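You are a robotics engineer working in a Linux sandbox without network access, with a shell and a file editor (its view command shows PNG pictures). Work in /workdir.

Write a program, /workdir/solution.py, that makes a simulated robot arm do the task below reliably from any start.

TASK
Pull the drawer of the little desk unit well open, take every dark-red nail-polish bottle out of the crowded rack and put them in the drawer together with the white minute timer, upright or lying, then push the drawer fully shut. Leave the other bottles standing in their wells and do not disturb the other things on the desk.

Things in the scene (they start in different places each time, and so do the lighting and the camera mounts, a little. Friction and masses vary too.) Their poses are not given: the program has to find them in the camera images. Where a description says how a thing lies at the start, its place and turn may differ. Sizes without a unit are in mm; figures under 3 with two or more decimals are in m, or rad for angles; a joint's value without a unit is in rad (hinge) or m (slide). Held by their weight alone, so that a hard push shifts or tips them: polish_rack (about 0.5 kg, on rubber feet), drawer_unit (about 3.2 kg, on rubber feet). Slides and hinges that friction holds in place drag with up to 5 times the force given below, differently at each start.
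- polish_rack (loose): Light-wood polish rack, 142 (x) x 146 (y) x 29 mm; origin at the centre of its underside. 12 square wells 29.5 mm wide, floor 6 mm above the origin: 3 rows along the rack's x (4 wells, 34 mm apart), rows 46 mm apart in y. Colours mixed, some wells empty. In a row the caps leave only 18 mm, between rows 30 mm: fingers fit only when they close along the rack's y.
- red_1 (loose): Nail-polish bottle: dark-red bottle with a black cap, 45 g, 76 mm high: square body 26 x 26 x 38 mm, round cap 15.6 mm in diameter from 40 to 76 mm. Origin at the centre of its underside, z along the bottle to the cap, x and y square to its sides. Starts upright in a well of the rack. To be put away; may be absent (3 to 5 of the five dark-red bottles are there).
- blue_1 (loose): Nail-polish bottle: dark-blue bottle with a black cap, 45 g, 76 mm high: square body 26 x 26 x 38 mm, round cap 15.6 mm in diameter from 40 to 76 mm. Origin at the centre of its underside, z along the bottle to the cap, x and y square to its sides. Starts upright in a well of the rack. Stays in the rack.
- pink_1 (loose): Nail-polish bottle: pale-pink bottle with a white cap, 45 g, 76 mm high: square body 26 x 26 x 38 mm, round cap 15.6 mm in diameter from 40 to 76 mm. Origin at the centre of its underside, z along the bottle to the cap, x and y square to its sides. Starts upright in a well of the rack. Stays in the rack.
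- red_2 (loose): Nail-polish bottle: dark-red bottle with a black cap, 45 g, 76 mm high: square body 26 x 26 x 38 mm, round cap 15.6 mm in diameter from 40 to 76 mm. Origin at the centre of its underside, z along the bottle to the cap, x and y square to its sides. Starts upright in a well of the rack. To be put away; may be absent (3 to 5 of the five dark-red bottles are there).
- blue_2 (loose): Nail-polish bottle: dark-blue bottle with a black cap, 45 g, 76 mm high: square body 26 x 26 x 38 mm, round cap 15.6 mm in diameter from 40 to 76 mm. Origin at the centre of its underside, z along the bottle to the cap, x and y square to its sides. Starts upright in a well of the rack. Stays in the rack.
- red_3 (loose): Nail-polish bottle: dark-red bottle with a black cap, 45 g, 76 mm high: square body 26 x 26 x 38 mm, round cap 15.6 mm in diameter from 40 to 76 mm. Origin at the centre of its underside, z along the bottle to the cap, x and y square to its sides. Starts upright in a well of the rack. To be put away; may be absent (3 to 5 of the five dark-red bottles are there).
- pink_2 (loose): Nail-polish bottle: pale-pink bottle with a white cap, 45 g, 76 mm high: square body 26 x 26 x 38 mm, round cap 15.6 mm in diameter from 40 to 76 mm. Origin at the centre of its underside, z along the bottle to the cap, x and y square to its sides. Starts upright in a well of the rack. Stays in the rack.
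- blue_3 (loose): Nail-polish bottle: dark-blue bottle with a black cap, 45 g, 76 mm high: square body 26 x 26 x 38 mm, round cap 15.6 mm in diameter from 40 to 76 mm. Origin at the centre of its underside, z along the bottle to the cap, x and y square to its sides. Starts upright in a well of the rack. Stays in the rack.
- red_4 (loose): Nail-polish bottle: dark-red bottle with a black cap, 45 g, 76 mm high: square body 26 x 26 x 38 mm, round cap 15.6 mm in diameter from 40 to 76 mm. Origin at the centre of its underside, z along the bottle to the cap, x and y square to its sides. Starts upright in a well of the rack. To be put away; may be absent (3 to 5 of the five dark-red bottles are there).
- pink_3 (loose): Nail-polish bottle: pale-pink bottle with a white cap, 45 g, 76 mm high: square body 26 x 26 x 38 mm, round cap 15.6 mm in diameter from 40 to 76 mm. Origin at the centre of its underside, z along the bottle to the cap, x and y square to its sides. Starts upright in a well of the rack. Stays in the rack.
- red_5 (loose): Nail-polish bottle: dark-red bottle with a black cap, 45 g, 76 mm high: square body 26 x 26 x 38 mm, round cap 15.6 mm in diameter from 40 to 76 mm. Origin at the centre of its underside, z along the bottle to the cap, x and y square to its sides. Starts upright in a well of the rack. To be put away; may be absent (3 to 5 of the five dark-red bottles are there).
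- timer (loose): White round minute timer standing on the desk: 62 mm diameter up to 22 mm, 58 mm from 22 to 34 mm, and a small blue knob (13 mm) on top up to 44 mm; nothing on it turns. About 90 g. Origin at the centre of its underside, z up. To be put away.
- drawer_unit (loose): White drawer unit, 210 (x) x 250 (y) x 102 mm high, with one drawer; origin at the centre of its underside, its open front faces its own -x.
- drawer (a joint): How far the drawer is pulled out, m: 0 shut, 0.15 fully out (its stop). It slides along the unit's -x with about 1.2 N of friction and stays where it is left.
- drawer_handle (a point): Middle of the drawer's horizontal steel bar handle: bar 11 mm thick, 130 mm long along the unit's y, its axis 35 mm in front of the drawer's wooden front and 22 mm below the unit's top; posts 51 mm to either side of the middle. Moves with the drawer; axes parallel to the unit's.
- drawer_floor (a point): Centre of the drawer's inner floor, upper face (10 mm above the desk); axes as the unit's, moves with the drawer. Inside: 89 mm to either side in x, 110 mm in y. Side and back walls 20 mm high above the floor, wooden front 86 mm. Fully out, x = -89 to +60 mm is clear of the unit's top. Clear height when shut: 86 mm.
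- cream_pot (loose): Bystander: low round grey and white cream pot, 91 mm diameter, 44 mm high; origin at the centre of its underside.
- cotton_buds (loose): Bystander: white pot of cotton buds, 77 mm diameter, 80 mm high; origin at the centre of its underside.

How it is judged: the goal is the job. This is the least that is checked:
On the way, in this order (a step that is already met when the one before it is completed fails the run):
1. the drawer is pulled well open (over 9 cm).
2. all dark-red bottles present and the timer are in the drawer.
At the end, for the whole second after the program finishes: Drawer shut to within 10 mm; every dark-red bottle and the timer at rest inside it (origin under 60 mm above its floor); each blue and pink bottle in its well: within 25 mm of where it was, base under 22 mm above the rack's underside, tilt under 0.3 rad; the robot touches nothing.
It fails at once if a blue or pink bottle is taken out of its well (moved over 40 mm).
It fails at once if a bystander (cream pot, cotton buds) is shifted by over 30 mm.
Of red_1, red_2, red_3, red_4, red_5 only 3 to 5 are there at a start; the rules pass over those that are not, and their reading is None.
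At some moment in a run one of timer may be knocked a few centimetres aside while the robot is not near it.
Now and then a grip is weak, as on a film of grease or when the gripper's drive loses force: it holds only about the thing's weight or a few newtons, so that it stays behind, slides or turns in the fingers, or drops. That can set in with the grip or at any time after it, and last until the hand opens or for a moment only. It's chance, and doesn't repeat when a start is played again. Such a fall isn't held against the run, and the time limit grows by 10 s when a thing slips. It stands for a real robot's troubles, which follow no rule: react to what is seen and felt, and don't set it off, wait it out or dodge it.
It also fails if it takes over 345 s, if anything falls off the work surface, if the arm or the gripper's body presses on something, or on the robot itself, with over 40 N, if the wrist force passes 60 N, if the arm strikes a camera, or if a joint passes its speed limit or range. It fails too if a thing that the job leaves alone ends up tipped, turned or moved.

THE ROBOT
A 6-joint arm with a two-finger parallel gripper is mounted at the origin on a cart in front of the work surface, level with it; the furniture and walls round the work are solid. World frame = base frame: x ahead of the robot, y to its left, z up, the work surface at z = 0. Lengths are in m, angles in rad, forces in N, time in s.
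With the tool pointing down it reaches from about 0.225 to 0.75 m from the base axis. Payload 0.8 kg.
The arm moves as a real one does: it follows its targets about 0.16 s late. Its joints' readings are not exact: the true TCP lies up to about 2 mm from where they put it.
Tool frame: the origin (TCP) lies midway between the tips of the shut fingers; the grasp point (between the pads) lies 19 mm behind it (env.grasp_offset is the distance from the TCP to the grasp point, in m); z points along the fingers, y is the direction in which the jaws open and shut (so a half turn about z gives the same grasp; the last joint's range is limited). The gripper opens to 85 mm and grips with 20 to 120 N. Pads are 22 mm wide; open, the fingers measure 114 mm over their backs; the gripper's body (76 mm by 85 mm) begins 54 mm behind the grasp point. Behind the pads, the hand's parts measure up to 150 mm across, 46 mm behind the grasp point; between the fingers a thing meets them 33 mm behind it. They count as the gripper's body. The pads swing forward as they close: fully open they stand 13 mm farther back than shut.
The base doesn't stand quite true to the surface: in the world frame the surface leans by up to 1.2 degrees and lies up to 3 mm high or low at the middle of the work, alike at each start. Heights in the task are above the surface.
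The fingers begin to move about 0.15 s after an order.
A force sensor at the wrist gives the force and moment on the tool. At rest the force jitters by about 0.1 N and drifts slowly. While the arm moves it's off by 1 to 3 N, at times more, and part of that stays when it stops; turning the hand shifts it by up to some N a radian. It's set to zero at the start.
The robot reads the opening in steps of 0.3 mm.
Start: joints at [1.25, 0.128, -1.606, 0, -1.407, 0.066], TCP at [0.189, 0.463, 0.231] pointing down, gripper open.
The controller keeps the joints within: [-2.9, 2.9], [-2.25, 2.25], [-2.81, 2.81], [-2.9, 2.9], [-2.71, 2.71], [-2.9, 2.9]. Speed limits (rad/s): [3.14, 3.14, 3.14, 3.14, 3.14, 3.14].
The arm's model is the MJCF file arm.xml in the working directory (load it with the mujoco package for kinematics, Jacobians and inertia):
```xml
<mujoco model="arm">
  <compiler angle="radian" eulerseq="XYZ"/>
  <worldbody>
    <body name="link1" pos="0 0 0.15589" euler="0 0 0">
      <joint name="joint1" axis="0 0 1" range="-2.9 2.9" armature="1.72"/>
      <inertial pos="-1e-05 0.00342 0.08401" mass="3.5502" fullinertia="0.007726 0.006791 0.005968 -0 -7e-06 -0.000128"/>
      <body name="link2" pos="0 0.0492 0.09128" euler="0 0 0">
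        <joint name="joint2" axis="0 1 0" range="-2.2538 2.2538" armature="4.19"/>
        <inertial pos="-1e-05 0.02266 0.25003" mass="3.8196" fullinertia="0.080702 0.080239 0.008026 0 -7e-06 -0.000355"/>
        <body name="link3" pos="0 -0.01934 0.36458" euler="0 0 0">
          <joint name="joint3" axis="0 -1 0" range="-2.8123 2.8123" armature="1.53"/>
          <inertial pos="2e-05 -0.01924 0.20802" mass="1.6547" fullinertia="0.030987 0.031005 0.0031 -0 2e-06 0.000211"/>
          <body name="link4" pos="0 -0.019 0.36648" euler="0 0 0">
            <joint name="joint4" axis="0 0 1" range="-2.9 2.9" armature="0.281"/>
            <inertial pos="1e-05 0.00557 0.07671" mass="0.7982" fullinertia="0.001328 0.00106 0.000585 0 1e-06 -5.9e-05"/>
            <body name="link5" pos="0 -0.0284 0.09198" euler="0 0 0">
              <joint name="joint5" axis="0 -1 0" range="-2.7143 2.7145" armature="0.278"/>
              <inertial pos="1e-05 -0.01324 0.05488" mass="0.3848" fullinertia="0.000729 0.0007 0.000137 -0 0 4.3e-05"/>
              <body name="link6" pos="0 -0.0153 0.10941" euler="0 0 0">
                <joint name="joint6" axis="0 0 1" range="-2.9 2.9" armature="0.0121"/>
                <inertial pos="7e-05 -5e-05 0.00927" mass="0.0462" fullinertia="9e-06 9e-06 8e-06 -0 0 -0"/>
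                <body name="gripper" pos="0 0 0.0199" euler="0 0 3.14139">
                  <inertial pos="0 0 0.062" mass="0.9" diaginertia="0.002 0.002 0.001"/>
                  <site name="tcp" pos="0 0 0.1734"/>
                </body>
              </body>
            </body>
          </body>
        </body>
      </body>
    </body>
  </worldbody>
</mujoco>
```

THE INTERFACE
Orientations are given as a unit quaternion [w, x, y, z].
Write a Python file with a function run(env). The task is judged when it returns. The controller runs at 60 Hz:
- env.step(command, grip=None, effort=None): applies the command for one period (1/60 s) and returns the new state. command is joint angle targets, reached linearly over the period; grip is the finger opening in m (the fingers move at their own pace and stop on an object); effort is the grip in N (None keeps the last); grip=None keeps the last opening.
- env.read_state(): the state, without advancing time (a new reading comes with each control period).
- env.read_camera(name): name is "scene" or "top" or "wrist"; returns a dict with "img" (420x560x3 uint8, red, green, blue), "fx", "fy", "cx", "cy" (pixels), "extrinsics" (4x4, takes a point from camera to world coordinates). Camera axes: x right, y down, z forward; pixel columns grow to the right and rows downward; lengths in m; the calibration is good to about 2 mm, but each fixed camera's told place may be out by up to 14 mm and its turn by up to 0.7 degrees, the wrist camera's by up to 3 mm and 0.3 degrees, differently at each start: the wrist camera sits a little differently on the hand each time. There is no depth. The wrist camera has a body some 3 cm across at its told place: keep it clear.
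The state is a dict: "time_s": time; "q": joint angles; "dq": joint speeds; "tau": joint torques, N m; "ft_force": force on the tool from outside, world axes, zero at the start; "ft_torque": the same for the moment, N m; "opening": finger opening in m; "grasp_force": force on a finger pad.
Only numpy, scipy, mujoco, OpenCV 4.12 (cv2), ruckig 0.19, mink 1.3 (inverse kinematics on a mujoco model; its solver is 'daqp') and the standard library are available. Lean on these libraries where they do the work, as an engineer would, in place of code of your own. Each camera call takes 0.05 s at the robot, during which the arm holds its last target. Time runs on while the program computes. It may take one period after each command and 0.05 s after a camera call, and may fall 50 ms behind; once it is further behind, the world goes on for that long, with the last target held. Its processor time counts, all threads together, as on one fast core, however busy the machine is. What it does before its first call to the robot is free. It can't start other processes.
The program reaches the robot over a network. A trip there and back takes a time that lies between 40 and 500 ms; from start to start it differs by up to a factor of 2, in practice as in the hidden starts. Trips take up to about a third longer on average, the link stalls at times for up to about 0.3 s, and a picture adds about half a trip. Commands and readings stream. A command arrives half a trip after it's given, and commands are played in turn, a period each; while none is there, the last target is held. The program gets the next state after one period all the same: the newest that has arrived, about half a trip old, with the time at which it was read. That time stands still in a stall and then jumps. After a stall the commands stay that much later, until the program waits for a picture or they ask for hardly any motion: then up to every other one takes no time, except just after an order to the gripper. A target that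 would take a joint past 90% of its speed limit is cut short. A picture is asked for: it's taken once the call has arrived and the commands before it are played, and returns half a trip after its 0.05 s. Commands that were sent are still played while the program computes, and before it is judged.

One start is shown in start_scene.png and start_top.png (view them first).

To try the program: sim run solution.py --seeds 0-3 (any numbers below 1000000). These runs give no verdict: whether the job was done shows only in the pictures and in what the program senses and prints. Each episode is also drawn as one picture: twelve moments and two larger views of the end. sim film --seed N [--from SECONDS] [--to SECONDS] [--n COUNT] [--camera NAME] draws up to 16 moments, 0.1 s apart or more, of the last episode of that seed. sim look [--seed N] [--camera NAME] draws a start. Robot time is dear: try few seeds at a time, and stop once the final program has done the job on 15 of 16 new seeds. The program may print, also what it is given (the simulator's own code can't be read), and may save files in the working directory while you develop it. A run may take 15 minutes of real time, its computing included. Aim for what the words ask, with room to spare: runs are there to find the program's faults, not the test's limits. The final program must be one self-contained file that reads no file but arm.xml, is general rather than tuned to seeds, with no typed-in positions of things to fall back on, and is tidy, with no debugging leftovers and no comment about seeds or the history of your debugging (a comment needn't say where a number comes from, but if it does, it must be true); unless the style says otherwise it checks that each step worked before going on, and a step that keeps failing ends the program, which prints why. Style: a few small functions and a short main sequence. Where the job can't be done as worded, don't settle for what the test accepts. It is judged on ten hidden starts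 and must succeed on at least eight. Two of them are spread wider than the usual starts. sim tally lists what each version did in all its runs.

View /workdir/start_scene.png

View /workdir/start_top.png

```bash
cd /workdir; ls -la; sim --help; sim run --help; sim look --help; sim film --help; nproc; free -g; python3 --version
```

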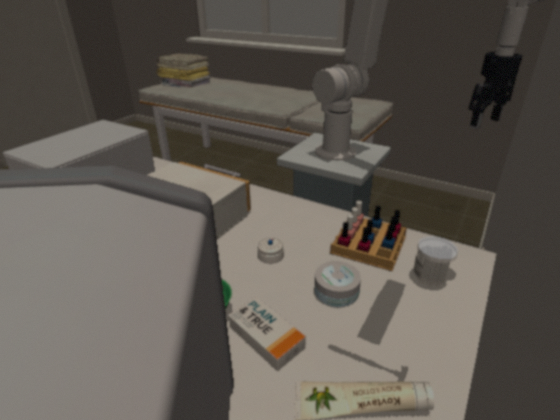

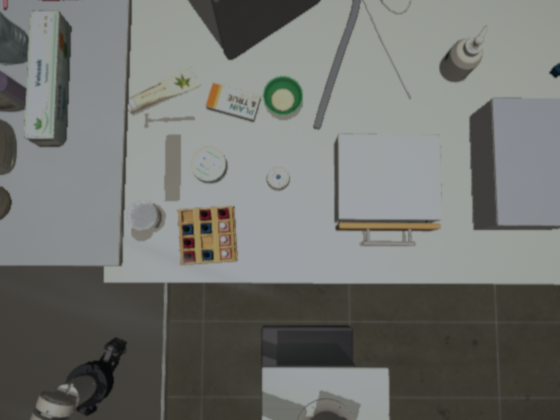

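```text
total 500
drwxr-xr-x  3 agent agent   4096 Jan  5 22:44 .
drwxr-xr-x 23 root  root    4096 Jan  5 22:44 ..
-rw-r--r--  1 agent agent   2066 Jan  1  1970 arm.xml
drwxr-xr-x  2 agent agent   4096 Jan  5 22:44 pics
-rw-r--r--  1 agent agent 296411 Jan  1  1970 start_scene.png
-rw-r--r--  1 agent agent 194431 Jan  1  1970 start_top.png
usage: sim [-h] {run,look,film,tally} ...

positional arguments:
  {run,look,film,tally}

options:
  -h, --help            show this help message and exit
usage: sim run [-h] [--seeds SEEDS] [--film] program

positional arguments:
  program

options:
  -h, --help     show this help message and exit
  --seeds SEEDS
  --film
usage: sim look [-h] [--seed SEED] [--camera CAMERA]

options:
  -h, --help       show this help message and exit
  --seed SEED
  --camera CAMERA
usage: sim film [-h] [--seed SEED] [--from START] [--to STOP] [--n N]
                [--camera CAMERA]

options:
  -h, --help       show this help message and exit
  --seed SEED
  --from START
  --to STOP
  --n N
  --camera CAMERA
4
               total        used        free      shared  buff/cache   available
Mem:               7           0           7           0           0           7
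Swap:              0           0           0
Python 3.13.15
```

```bash
cd /workdir; for s in 0 1 2 3 4 5 6 7 8 9 10 11; do sim look --seed $s --camera top; done; sim look --seed 0 --camera wrist; ls pics; sim tally
```

```text
picture: /workdir/pics/look_1.png
picture: /workdir/pics/look_2.png
picture: /workdir/pics/look_3.png
picture: /workdir/pics/look_4.png
picture: /workdir/pics/look_5.png
picture: /workdir/pics/look_6.png
picture: /workdir/pics/look_7.png
picture: /workdir/pics/look_8.png
picture: /workdir/pics/look_9.png
picture: /workdir/pics/look_10.png
picture: /workdir/pics/look_11.png
picture: /workdir/pics/look_12.png
picture: /workdir/pics/look_13.png
look_1.png
look_10.png
look_11.png
look_12.png
look_13.png
look_2.png
look_3.png
look_4.png
look_5.png
look_6.png
look_7.png
look_8.png
look_9.png
no runs yet
```

```bash
cd /workdir; python3 -c "
import cv2,numpy as np
im=[cv2.imread(f'pics/look_{i}.png') for i in range(1,14)]
print([i.shape for i in im])
for k in range(2):
  a=im[k*6:k*6+6]
  cv2.imwrite(f'pics/m{k}.png',np.vstack([np.hstack(a[:3]),np.hstack(a[3:])]))
"
```

View /workdir/pics/m0.png

View /workdir/pics/m1.png

View /workdir/pics/look_13.png

```text
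[(420, 560, 3), (420, 560, 3), (420, 560, 3), (420, 560, 3), (420, 560, 3), (420, 560, 3), (420, 560, 3), (420, 560, 3), (420, 560, 3), (420, 560, 3), (420, 560, 3), (420, 560, 3), (420, 560, 3)]
```

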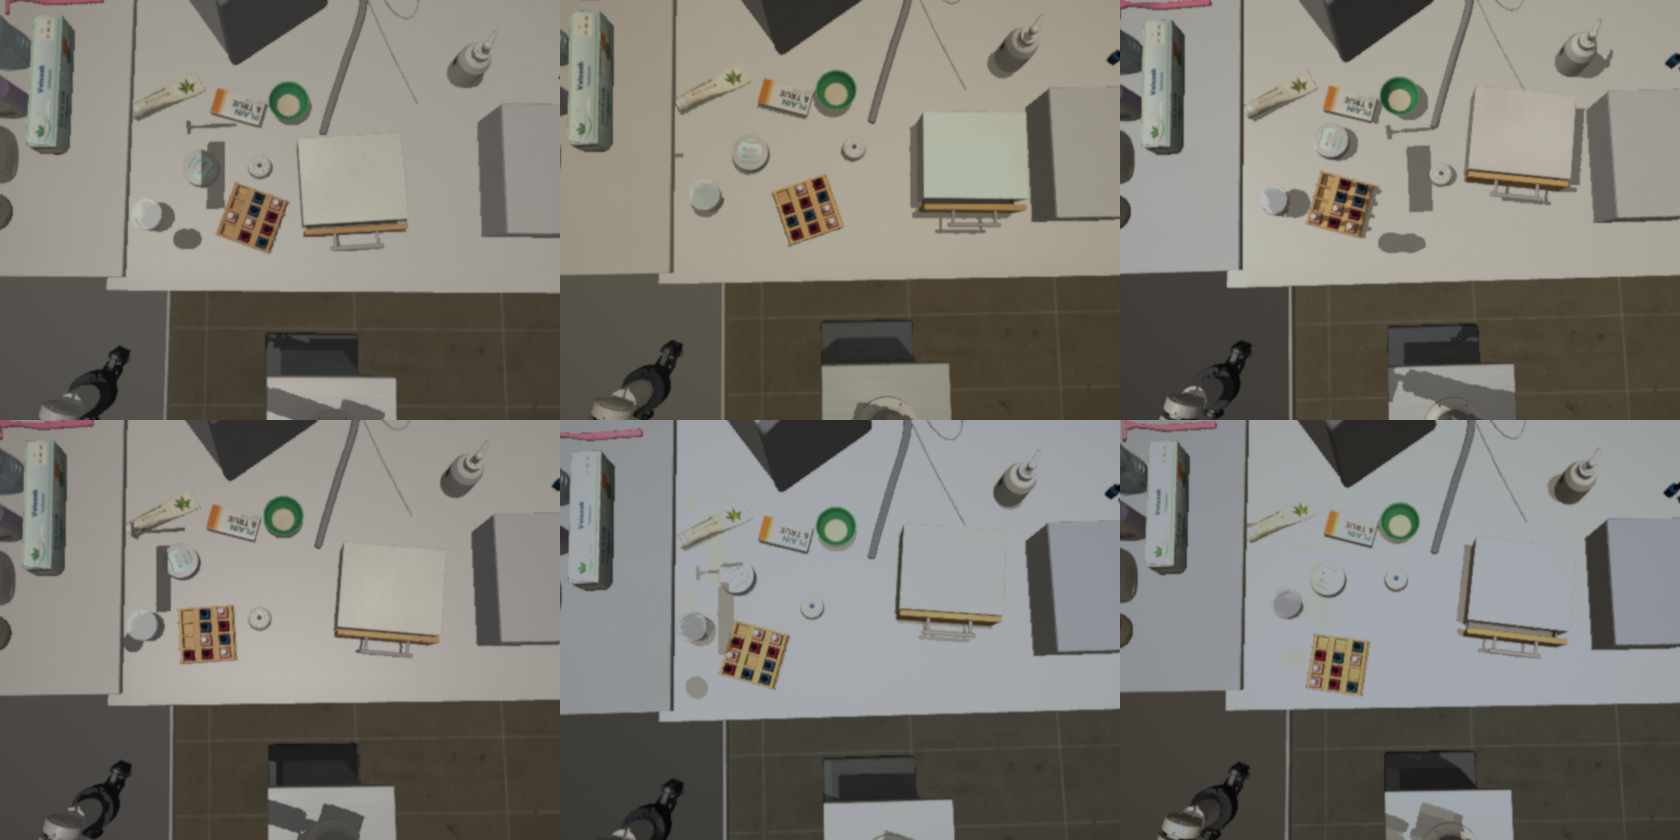

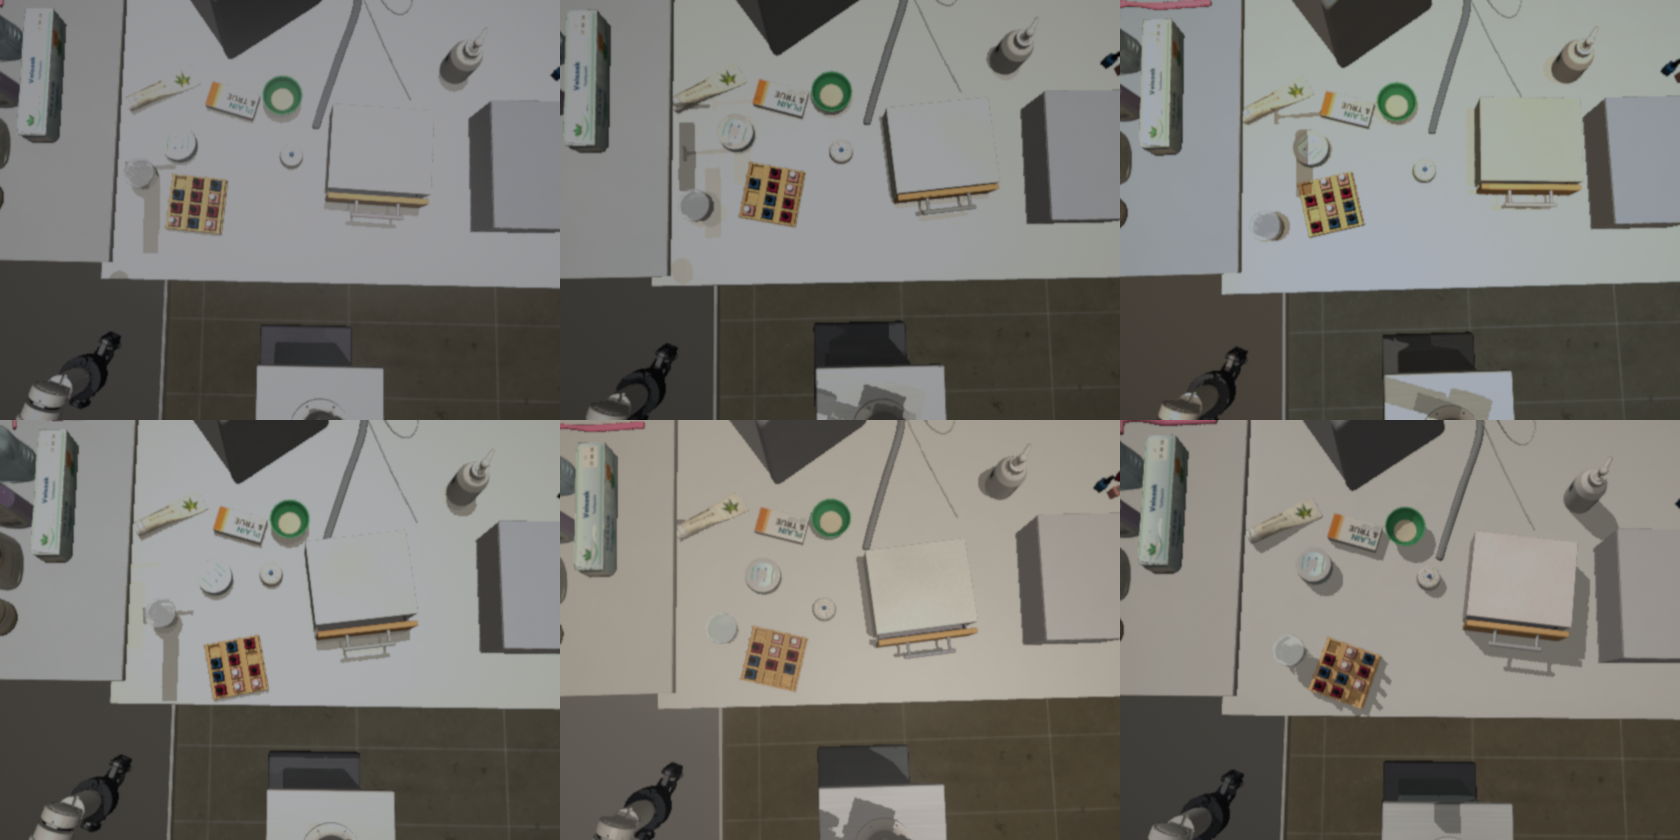

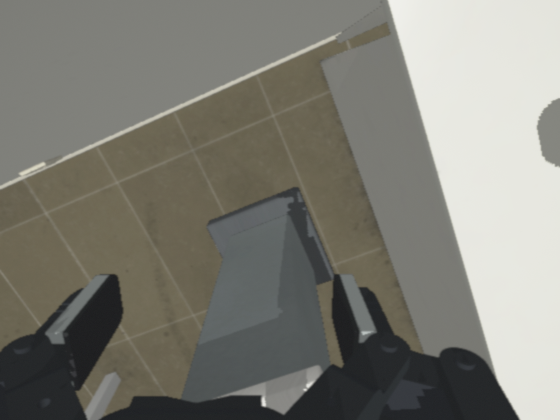

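```bash
cd /workdir; mkdir -p data; cat > probe0.py <<'E'
import numpy as np, mujoco, pickle
def run(env):
    np.set_printoptions(precision=4,suppress=True)
    m=mujoco.MjModel.from_xml_path('arm.xml');d=mujoco.MjData(m)
    s=env.read_state();print(s,env.grasp_offset)
    d.qpos[:]=s['q'];mujoco.mj_kinematics(m,d)
    T=np.eye(4);T[:3,:3]=d.site_xmat[0].reshape(3,3);T[:3,3]=d.site_xpos[0];print(T)
    o={}
    for n in ['scene','top','wrist']:
        c=env.read_camera(n);o[n]=c;print(n,{k:v for k,v in c.items() if k!='img'},env.read_state()['time_s'])
    print(np.linalg.inv(T)@c['extrinsics'])
    pickle.dump(o,open('data/p0.pkl','wb'))
E
sim run probe0.py --seeds 0; ls data pics
```

```text
seed 0: ran (3.32 s)
  peaks (forces smoothed over 0.04 s; joint_speed as a share of its limit): {'wrist_N': 0.03, 'joint_speed': 0.0}
  printed:
    {'time_s': 0.0, 'q': array([ 1.2497,  0.1282, -1.6073,  0.0001, -1.407 ,  0.0659]), 'dq': array([ 0.0014, -0.0009, -0.004 , -0.0011, -0.0009, -0.0003]), 'tau': array([  0.2687, -17.6251,  12.7168,  -0.5169,  -0.0138,   0.016 ]), 'ft_force': array([0., 0., 0.]), 'ft_torque': array([-0.0001, -0.0009,  0.0005]), 'grasp_force': 0.0, 'opening': 0.085263} 0.0187
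    [[ 0.3772  0.9261 -0.0004  0.1885]
     [ 0.9261 -0.3772 -0.0008  0.4628]
     [-0.0009 -0.0001 -1.      0.2309]
     [ 0.      0.      0.      1.    ]]
    scene {'fx': 383.17736790755276, 'fy': 383.17736790755276, 'cx': 284.78019482631686, 'cy': 206.04393624773036, 'extrinsics': array([[-0.5016,  0.4432, -0.743 ,  1.2165],
           [ 0.8648,  0.2324, -0.4452,  0.5124],
           [-0.0246, -0.8658, -0.4998,  0.5374],
           [ 0.    ,  0.    ,  0.    ,  1.    ]])} 0.4833
    top {'fx': 540.9243736455802, 'fy': 540.9243736455802, 'cx': 277.60720681311875, 'cy': 203.84683137421538, 'extrinsics': array([[-0.0031, -0.9909,  0.1345,  0.4003],
           [-1.    ,  0.0019, -0.0089,  0.1478],
           [ 0.0086, -0.1345, -0.9909,  1.3823],
           [ 0.    ,  0.    ,  0.    ,  1.    ]])} 1.1667
    wrist {'fx': 366.1816659819987, 'fy': 366.1816659819987, 'cx': 271.0630249406431, 'cy': 198.4812412170632, 'extrinsics': array([[ 0.9262, -0.3576, -0.1199,  0.2375],
           [-0.3771, -0.8778, -0.2954,  0.5311],
           [ 0.0004,  0.3188, -0.9478,  0.3725],
           [ 0.    ,  0.    ,  0.    ,  1.    ]])} 1.825
    [[ 0.0001 -0.9481 -0.3179  0.0817]
     [ 1.     -0.      0.0005  0.0195]
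     [-0.0005 -0.3179  0.9481 -0.1417]
     [ 0.      0.      0.      1.    ]]
1 run
data:
p0.pkl

pics:
look_1.png
look_10.png
look_11.png
look_12.png
look_13.png
look_2.png
look_3.png
look_4.png
look_5.png
look_6.png
look_7.png
look_8.png
look_9.png
m0.png
m1.png
```

```bash
cd /workdir; for s in 0 1 2 3; do sim look --seed $s --camera scene; done; mkdir -p tops; for s in $(seq 0 59); do p=$(sim look --seed $s --camera top | cut -d' ' -f2); mv $p tops/$s.png; done; python3 -c "
import cv2,numpy as np
a=[cv2.imread(f'pics/look_{i}.png') for i in range(14,18)]
cv2.imwrite('pics/m0.png',np.vstack([np.hstack(a[:2]),np.hstack(a[2:])]))
a=[cv2.imread(f'tops/{i}.png')[70:300,110:500] for i in range(12,42)]
cv2.imwrite('pics/m1.png',np.vstack([np.hstack(a[k*5:k*5+5]) for k in range(6)]))
"; sim tally
```

View /workdir/pics/m0.png

View /workdir/pics/m1.png

```text
picture: /workdir/pics/look_14.png
picture: /workdir/pics/look_15.png
picture: /workdir/pics/look_16.png
picture: /workdir/pics/look_17.png
version 1, probe0.py: 1 runs, on seeds 0; peak wrist force 0 N, highest fall 0 mm, largest shift of a thing to be left alone 0 mm
The program as it stands hasn't run.
```

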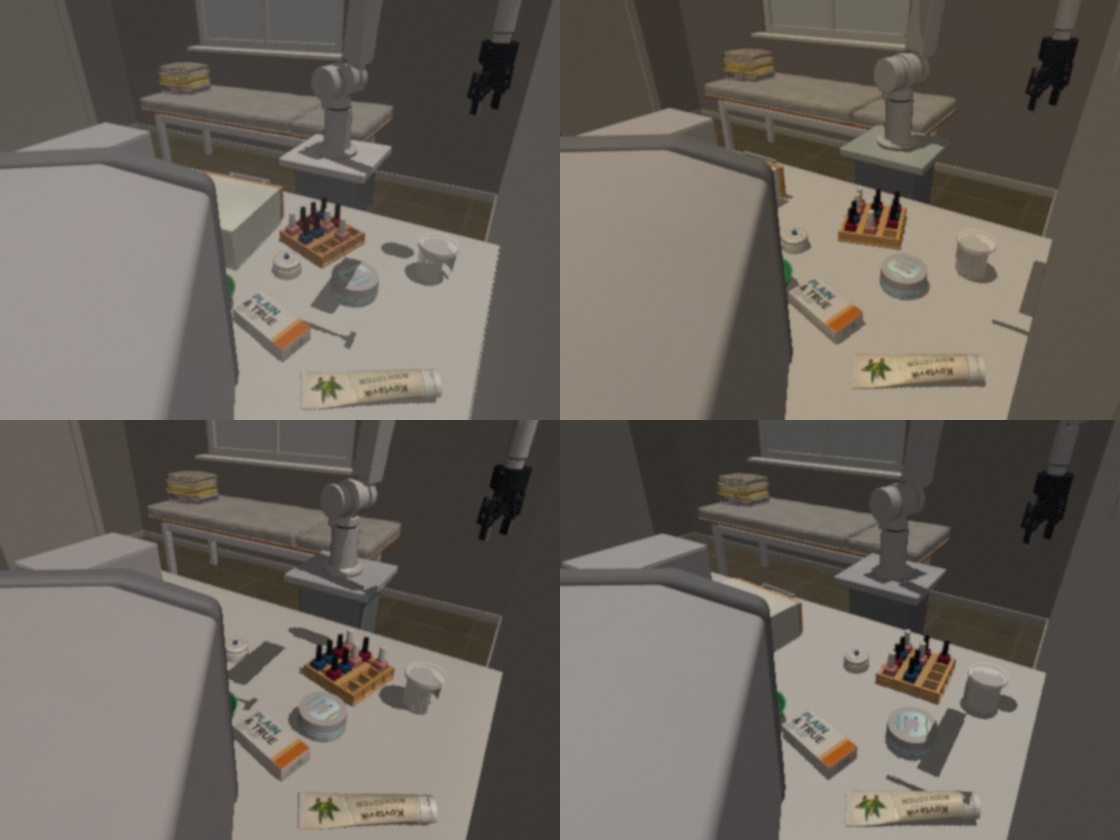

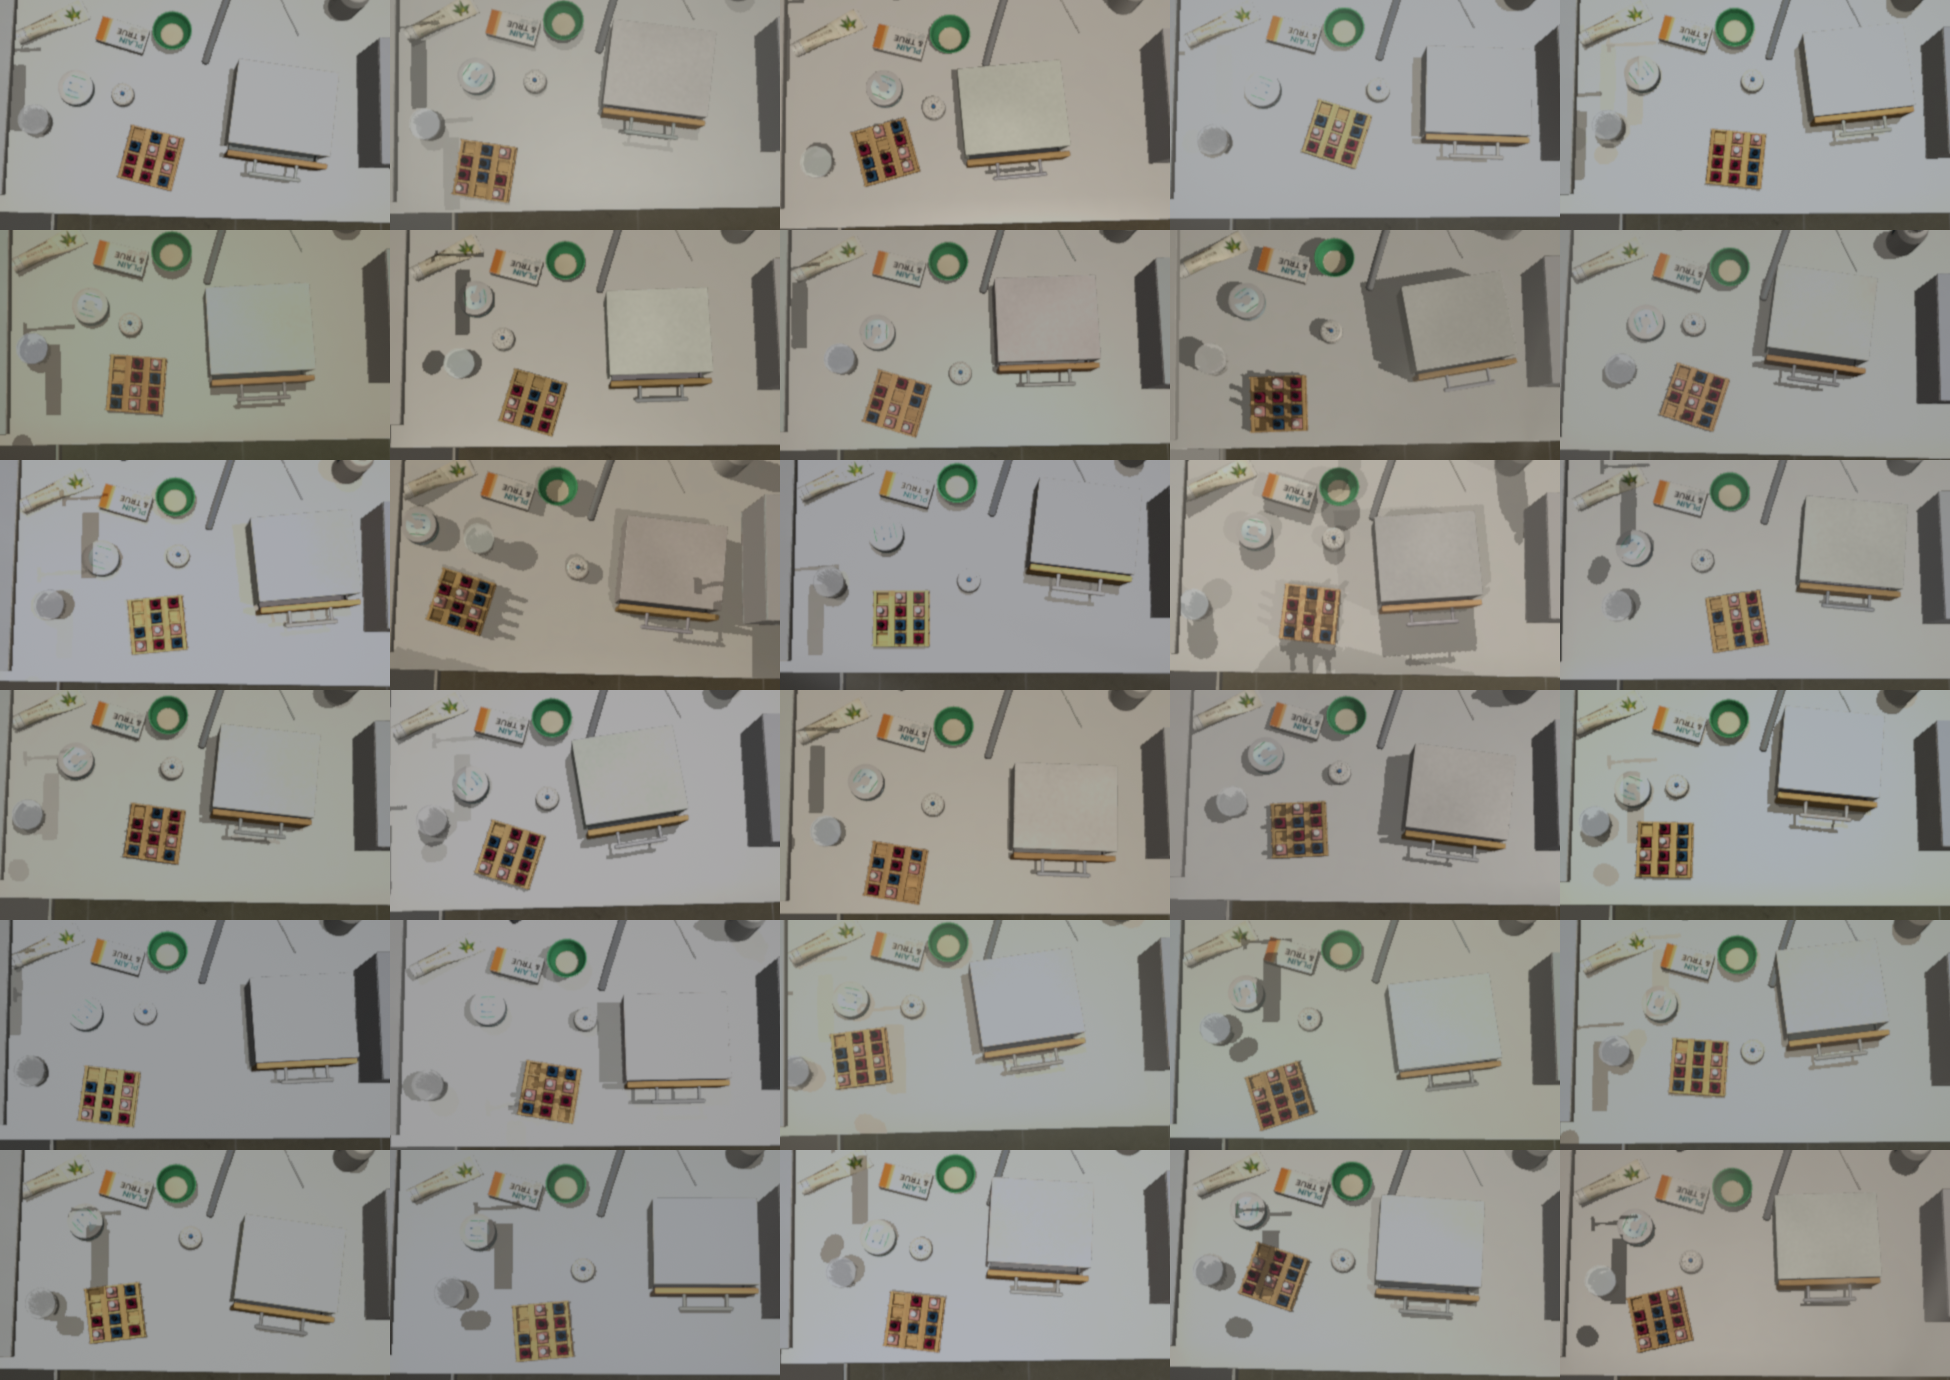

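```bash
cd /workdir; cat > base.py <<'E'
import cv2
import mink
import mujoco
import numpy as np
import ruckig
from scipy.optimize import least_squares
from scipy.spatial.transform import Rotation

DT = 1 / 60

def down(yaw):
    return Rotation.from_euler("xz", [np.pi, yaw]).as_matrix()

class Robot:
    def __init__(self, env):
        self.env = env
        model = mujoco.MjModel.from_xml_path("arm.xml")
        self.target = mink.Configuration(model)
        self.measured = mink.Configuration(model)
        self.task = mink.FrameTask("tcp", "site", position_cost=1.0, orientation_cost=0.3)
        self.state = env.read_state()
        self.target.update(self.state["q"])
        tool = self.tool()
        self.pose = np.r_[tool[:3, 3], np.arctan2(tool[1, 0], tool[0, 0])]
        self.log=[]

    def tool(self):
        self.measured.update(self.state["q"])
        return self.measured.get_transform_frame_to_world("tcp", "site").as_matrix()

    def step(self, **grip):
        self.state = self.env.step(self.target.q, **grip)
        self.log.append(np.r_[self.state['time_s'],self.pose,self.tool()[:3,3],self.state['ft_force'],self.state['opening'],self.state['grasp_force']])

    def aim(self, pose):
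        self.pose = np.array(pose)
        self.task.set_target(mink.SE3.from_rotation_and_translation(mink.SO3.from_matrix(down(pose[3])), self.pose[:3]))
        for _ in range(2):
            self.target.integrate_inplace(mink.solve_ik(self.target, [self.task], DT, "daqp", damping=1e-6), DT)

    def move(self, xyz, yaw=None, speed=0.35):
        goal = np.r_[xyz, self.pose[3] if yaw is None else yaw]
        otg, inp, out = ruckig.Ruckig(4, DT), ruckig.InputParameter(4), ruckig.OutputParameter(4)
        inp.current_position, inp.target_position = self.pose, goal
        inp.max_velocity = [speed] * 3 + [1.4]
        inp.max_acceleration = [1.0] * 3 + [4.0]
        inp.max_jerk = [6.0] * 3 + [25.0]
        inp.synchronization = ruckig.Synchronization.Phase
        result = ruckig.Result.Working
        while result == ruckig.Result.Working:
            result = otg.update(inp, out)
            self.aim(out.new_position)
            self.step()
            out.pass_to_input(inp)

    def settle(self):
        calm = 0
        for _ in range(180):
            self.step()
            still = np.abs(self.state["q"] - self.target.q).max() < 0.006 and np.abs(self.state["dq"]).max() < 0.015
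            calm = calm + 1 if still else 0
            if calm >= 5:
                return

class View:
    def __init__(self, shot):
        self.img = shot["img"]
        self.K = np.array([[shot["fx"], 0, shot["cx"]], [0, shot["fy"], shot["cy"]], [0, 0, 1]])
        self.T = np.array(shot["extrinsics"])
        px = self.img[::4, ::4].reshape(-1, 3).astype(np.float32)
        lum = px.sum(1)
        self.rgb = self.img.astype(np.float32) / np.median(px[lum >= np.median(lum)], axis=0)
        self.h, self.s, self.v = cv2.split(cv2.cvtColor(self.rgb, cv2.COLOR_RGB2HSV))

    def project(self, pts):
        p = (np.asarray(pts) - self.T[:3, 3]) @ self.T[:3, :3] @ self.K.T
        return p[..., :2] / p[..., 2:]

    def lift(self, px, z):
        px = np.asarray(px, float)
        ray = np.concatenate([px, np.ones_like(px[..., :1])], -1) @ np.linalg.inv(self.K).T @ self.T[:3, :3].T
        return self.T[:3, 3] + ray * (z - self.T[2, 3]) / ray[..., 2:]

    def wood(self):
        return (self.h > 15) & (self.h < 65) & (self.s > 0.27) & (self.v > 0.25)

def rects(view, mask, z):
    for c in cv2.findContours(mask.astype(np.uint8), cv2.RETR_EXTERNAL, cv2.CHAIN_APPROX_NONE)[0]:
        if len(c) < 40: continue
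        ctr, size, a = cv2.minAreaRect(view.lift(c[:, 0], z)[:, :2].astype(np.float32))
        if a > 45: a -= 90; size = size[::-1]
        yield np.array(ctr), np.array(size), np.radians(a)

def coarse(view):
    m = cv2.morphologyEx((view.wood()&(view.v>0.5)).astype(np.uint8), cv2.MORPH_CLOSE, np.ones((7, 7)))
    rack = min(rects(view, m, 0.029), key=lambda r: np.abs(r[1] - [0.142, 0.146]).sum())
    front = min(rects(view, m, 0.096), key=lambda r: np.abs(r[1] - [0.02, 0.25]).sum())
    b = view.rgb[..., 2] - view.rgb[..., 0]
    yy,xx=np.mgrid[-10:11,-10:11]; r=np.hypot(xx,yy)
    ring=((r>4.5)&(r<9)).astype(np.float32); ring/=ring.sum()
    spot=(r<2).astype(np.float32); spot/=spot.sum()
    sc = cv2.filter2D(b,-1,spot-ring) - cv2.filter2D(view.s,-1,ring) - 0.5*np.maximum(0,0.7-cv2.filter2D(view.v,-1,ring))
    out=[]
    for i in range(2):
        _,mx,_,p=cv2.minMaxLoc(sc); out.append((mx,p)); cv2.circle(sc,p,12,-1,-1)
    return rack, front, view.lift(out[0][1],0.042), out
E
cat > t0.py <<'E'
from base import *
import pickle
np.set_printoptions(precision=3,suppress=True)
c=pickle.load(open('data/p0.pkl','rb'))['top']
for s in range(60):
    c['img']=cv2.imread(f'tops/{s}.png')[...,::-1].copy()
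    r,f,t,o=coarse(View(c))
    print(s,r[0],r[1],round(r[2],2),f[0],f[1],round(f[2],2),t[:2],[(round(a,2),p) for a,p in o])
E
python3 t0.py
```

```text
0 [0.55 0.2 ] [0.139 0.142] -0.35 [ 0.513 -0.049] [0.017 0.246] 0.06 [0.684 0.182] [(0.3, (259, 164)), (0.13, (238, 112))]
1 [0.571 0.212] [0.142 0.142] 0.33 [ 0.567 -0.193] [0.018 0.243] -0.02 [0.73  0.094] [(0.3, (294, 146)), (0.12, (226, 103))]
2 [0.585 0.282] [0.137 0.143] -0.26 [ 0.636 -0.152] [0.025 0.25 ] -0.07 [0.663 0.026] [(0.29, (321, 172)), (0.12, (231, 109))]
3 [0.559 0.314] [0.137 0.14 ] 0.07 [ 0.544 -0.125] [0.021 0.247] -0.09 [0.6   0.182] [(0.32, (259, 197)), (0.18, (207, 209))]
4 [0.508 0.346] [0.14  0.145] -0.27 [ 0.59  -0.132] [0.026 0.245] -0.07 [0.63  0.202] [(0.31, (251, 185)), (0.14, (190, 253))]
5 [0.482 0.286] [0.136 0.14 ] -0.14 [ 0.544 -0.147] [0.019 0.241] -0.13 [0.702 0.139] [(0.26, (276, 157)), (0.12, (240, 229))]
6 [0.585 0.34 ] [0.137 0.14 ] -0.11 [ 0.586 -0.103] [0.019 0.241] -0.07 [0.71  0.101] [(0.27, (291, 154)), (0.14, (32, 59))]
7 [0.61  0.302] [0.143 0.144] -0.17 [ 0.604 -0.129] [0.018 0.246] 0.1 [0.723 0.127] [(0.3, (281, 149)), (0.13, (196, 185))]
8 [0.585 0.307] [0.142 0.143] 0.22 [ 0.612 -0.18 ] [0.027 0.25 ] -0.0 [0.673 0.069] [(0.25, (304, 168)), (0.12, (234, 221))]
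9 [0.476 0.24 ] [0.139 0.139] 0.18 [ 0.561 -0.079] [0.023 0.243] 0.12 [0.715 0.155] [(0.28, (270, 152)), (0.13, (219, 243))]
10 [0.498 0.296] [0.135 0.139] -0.22 [ 0.544 -0.077] [0.018 0.241] 0.13 [0.625 0.17 ] [(0.27, (264, 187)), (0.11, (193, 256))]
11 [0.462 0.268] [0.14  0.143] -0.35 [ 0.562 -0.148] [0.026 0.251] -0.1 [0.704 0.056] [(0.31, (309, 156)), (0.13, (559, 83))]
12 [0.525 0.178] [0.136 0.138] -0.25 [ 0.514 -0.124] [0.016 0.239] -0.14 [0.687 0.25 ] [(0.3, (232, 163)), (0.13, (267, 211))]
13 [0.492 0.319] [0.138 0.142] -0.15 [ 0.613 -0.094] [0.023 0.246] -0.13 [0.723 0.195] [(0.27, (254, 149)), (0.11, (234, 103))]
14 [0.54  0.293] [0.142 0.142] 0.27 [ 0.516 -0.032] [0.019 0.246] 0.09 [0.653 0.172] [(0.34, (263, 176)), (0.13, (204, 248))]
15 [0.585 0.138] [0.14  0.141] -0.31 [ 0.563 -0.198] [0.018 0.248] -0.03 [0.699 0.033] [(0.26, (318, 158)), (0.11, (263, 193))]
16 [0.522 0.116] [0.139 0.139] -0.11 [ 0.621 -0.193] [0.017 0.243] 0.11 [0.722 0.073] [(0.27, (302, 149)), (0.09, (41, 65))]
17 [0.533 0.215] [0.141 0.142] -0.08 [ 0.535 -0.09 ] [0.016 0.246] 0.05 [0.689 0.233] [(0.2, (239, 162)), (0.08, (229, 226))]
18 [0.489 0.198] [0.136 0.138] -0.29 [ 0.529 -0.11 ] [0.018 0.243] 0.03 [0.651 0.275] [(0.32, (222, 177)), (0.13, (237, 112))]
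19 [0.486 0.264] [0.135 0.138] -0.29 [ 0.568 -0.105] [0.015 0.241] 0.03 [0.562 0.105] [(0.23, (290, 212)), (0.1, (204, 260))]
20 [0.485 0.285] [0.138 0.142] 0.04 [ 0.564 -0.175] [0.015 0.237] 0.16 [0.668 0.152] [(0.33, (271, 170)), (0.13, (225, 110))]
21 [0.502 0.219] [0.137 0.139] -0.32 [ 0.576 -0.074] [0.016 0.238] -0.14 [0.689 0.223] [(0.24, (243, 162)), (0.08, (252, 220))]
22 [0.507 0.163] [0.136 0.138] 0.09 [ 0.544 -0.199] [0.019 0.251] 0.09 [0.684 0.109] [(0.27, (288, 164)), (0.11, (264, 230))]
23 [0.566 0.379] [0.138 0.143] -0.3 [ 0.53  -0.126] [0.021 0.245] -0.12 [0.65  0.084] [(0.32, (298, 177)), (0.12, (229, 107))]
24 [0.522 0.253] [0.139 0.141] 0.0 [ 0.627 -0.185] [0.018 0.246] -0.13 [0.62  0.082] [(0.37, (299, 189)), (0.13, (35, 64))]
25 [0.534 0.206] [0.138 0.139] -0.11 [ 0.546 -0.085] [0.018 0.242] 0.07 [0.728 0.147] [(0.23, (273, 147)), (0.11, (230, 107))]
26 [0.516 0.114] [0.138 0.139] 0.15 [ 0.581 -0.156] [0.023 0.242] -0.09 [0.671 0.202] [(0.26, (251, 169)), (0.13, (301, 224))]
27 [0.56 0.17] [0.138 0.139] -0.15 [ 0.592 -0.089] [0.016 0.238] -0.12 [0.73  0.124] [(0.31, (282, 146)), (0.1, (269, 196))]
28 [0.508 0.256] [0.14  0.142] -0.31 [ 0.572 -0.055] [0.016 0.245] 0.16 [0.65  0.162] [(0.31, (267, 177)), (0.1, (222, 110))]
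29 [0.463 0.266] [0.136 0.14 ] -0.17 [ 0.494 -0.14 ] [0.017 0.241] -0.04 [0.635 0.175] [(0.32, (262, 183)), (0.12, (211, 243))]
30 [0.57  0.234] [0.138 0.141] 0.05 [ 0.537 -0.144] [0.017 0.239] -0.13 [0.72  0.132] [(0.29, (279, 150)), (0.1, (237, 106))]
31 [0.52  0.295] [0.14  0.141] -0.03 [ 0.634 -0.103] [0.017 0.241] -0.1 [0.684 0.266] [(0.27, (226, 164)), (0.08, (38, 59))]
32 [0.479 0.283] [0.136 0.14 ] -0.12 [ 0.552 -0.198] [0.015 0.242] 0.05 [0.692 0.192] [(0.38, (255, 161)), (0.16, (203, 237))]
33 [0.49  0.157] [0.138 0.14 ] -0.17 [ 0.503 -0.151] [0.017 0.244] 0.02 [0.676 0.066] [(0.34, (305, 167)), (0.15, (35, 85))]
34 [0.574 0.354] [0.14  0.143] 0.13 [ 0.59  -0.072] [0.016 0.245] 0.15 [0.71  0.228] [(0.2, (241, 154)), (0.07, (173, 200))]
35 [0.48  0.281] [0.136 0.138] 0.31 [ 0.538 -0.133] [0.015 0.243] 0.12 [0.676 0.208] [(0.22, (249, 167)), (0.07, (130, 106))]
36 [0.551 0.209] [0.14  0.139] -0.07 [ 0.61  -0.131] [0.023 0.246] 0.12 [0.592 0.075] [(0.22, (302, 200)), (0.1, (231, 237))]
37 [0.513 0.269] [0.139 0.14 ] 0.12 [ 0.506 -0.139] [0.017 0.241] -0.15 [0.707 0.079] [(0.29, (300, 155)), (0.11, (559, 82))]
38 [0.466 0.174] [0.139 0.142] 0.09 [ 0.558 -0.219] [0.017 0.248] -0.0 [0.622 0.072] [(0.26, (303, 188)), (0.09, (27, 68))]
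39 [0.49  0.219] [0.138 0.139] -0.12 [ 0.593 -0.08 ] [0.023 0.244] -0.06 [0.676 0.205] [(0.29, (250, 167)), (0.12, (559, 62))]
40 [0.605 0.297] [0.139 0.141] -0.34 [ 0.548 -0.078] [0.016 0.245] -0.07 [0.645 0.124] [(0.23, (282, 179)), (0.1, (232, 198))]
41 [0.497 0.306] [0.139 0.14 ] 0.22 [ 0.577 -0.107] [0.02  0.244] 0.02 [0.643 0.23 ] [(0.21, (240, 180)), (0.1, (232, 118))]
42 [0.477 0.157] [0.139 0.14 ] 0.11 [ 0.545 -0.159] [0.019 0.244] 0.05 [0.635 0.057] [(0.25, (309, 183)), (0.1, (30, 62))]
43 [0.595 0.229] [0.14  0.139] 0.26 [ 0.632 -0.137] [0.026 0.245] -0.05 [0.617 0.077] [(0.25, (301, 190)), (0.15, (227, 212))]
44 [0.493 0.297] [0.14  0.142] 0.34 [ 0.507 -0.174] [0.019 0.251] -0.04 [0.617 0.077] [(0.29, (301, 190)), (0.14, (559, 68))]
45 [0.525 0.257] [0.139 0.14 ] 0.23 [ 0.566 -0.053] [0.019 0.244] 0.05 [0.589 0.137] [(0.33, (277, 201)), (0.13, (230, 117))]
46 [0.552 0.176] [0.143 0.141] 0.09 [ 0.639 -0.181] [0.028 0.254] 0.1 [0.668 0.033] [(0.27, (318, 170)), (0.12, (248, 240))]
47 [0.554 0.224] [0.14  0.142] -0.25 [ 0.633 -0.141] [0.023 0.257] 0.14 [0.704 0.109] [(0.31, (288, 156)), (0.15, (249, 198))]
48 [0.537 0.126] [0.138 0.139] 0.16 [ 0.573 -0.127] [0.016 0.241] 0.03 [0.63 0.27] [(0.28, (224, 185)), (0.08, (184, 157))]
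49 [0.525 0.27 ] [0.138 0.139] 0.05 [ 0.555 -0.141] [0.018 0.243] 0.12 [0.605 0.132] [(0.23, (279, 195)), (0.09, (227, 236))]
50 [0.57  0.152] [0.14 0.14] 0.31 [ 0.504 -0.17 ] [0.014 0.249] -0.0 [0.702 0.17 ] [(0.16, (264, 157)), (0.13, (559, 79))]
51 [0.603 0.243] [0.142 0.142] -0.22 [ 0.566 -0.127] [0.022 0.252] 0.05 [0.717 0.111] [(0.31, (287, 151)), (0.09, (234, 206))]
52 [0.546 0.32 ] [0.138 0.143] -0.34 [ 0.523 -0.141] [0.022 0.248] -0.14 [0.587 0.162] [(0.32, (267, 202)), (0.14, (230, 112))]
53 [0.489 0.126] [0.138 0.14 ] 0.29 [ 0.514 -0.137] [0.016 0.245] 0.04 [0.689 0.071] [(0.31, (303, 162)), (0.14, (242, 108))]
54 [0.557 0.323] [0.138 0.139] 0.05 [ 0.526 -0.124] [0.015 0.238] -0.11 [0.615 0.122] [(0.21, (283, 191)), (0.1, (40, 69))]
55 [0.56  0.337] [0.141 0.143] -0.17 [ 0.545 -0.081] [0.016 0.243] 0.15 [0.707 0.198] [(0.26, (253, 155)), (0.09, (198, 219))]
56 [0.47  0.266] [0.138 0.14 ] 0.17 [ 0.557 -0.126] [0.023 0.245] -0.02 [0.686 0.124] [(0.32, (282, 163)), (0.12, (227, 115))]
57 [0.528 0.283] [0.138 0.14 ] -0.11 [ 0.563 -0.146] [0.016 0.242] 0.06 [0.574 0.132] [(0.31, (279, 207)), (0.11, (220, 221))]
58 [0.555 0.368] [0.137 0.142] -0.21 [ 0.616 -0.065] [0.017 0.238] -0.11 [0.712 0.18 ] [(0.23, (260, 153)), (0.1, (224, 107))]
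59 [0.514 0.225] [0.138 0.141] -0.07 [ 0.48  -0.078] [0.014 0.241] 0.16 [0.663 0.245] [(0.27, (234, 172)), (0.12, (31, 79))]
```

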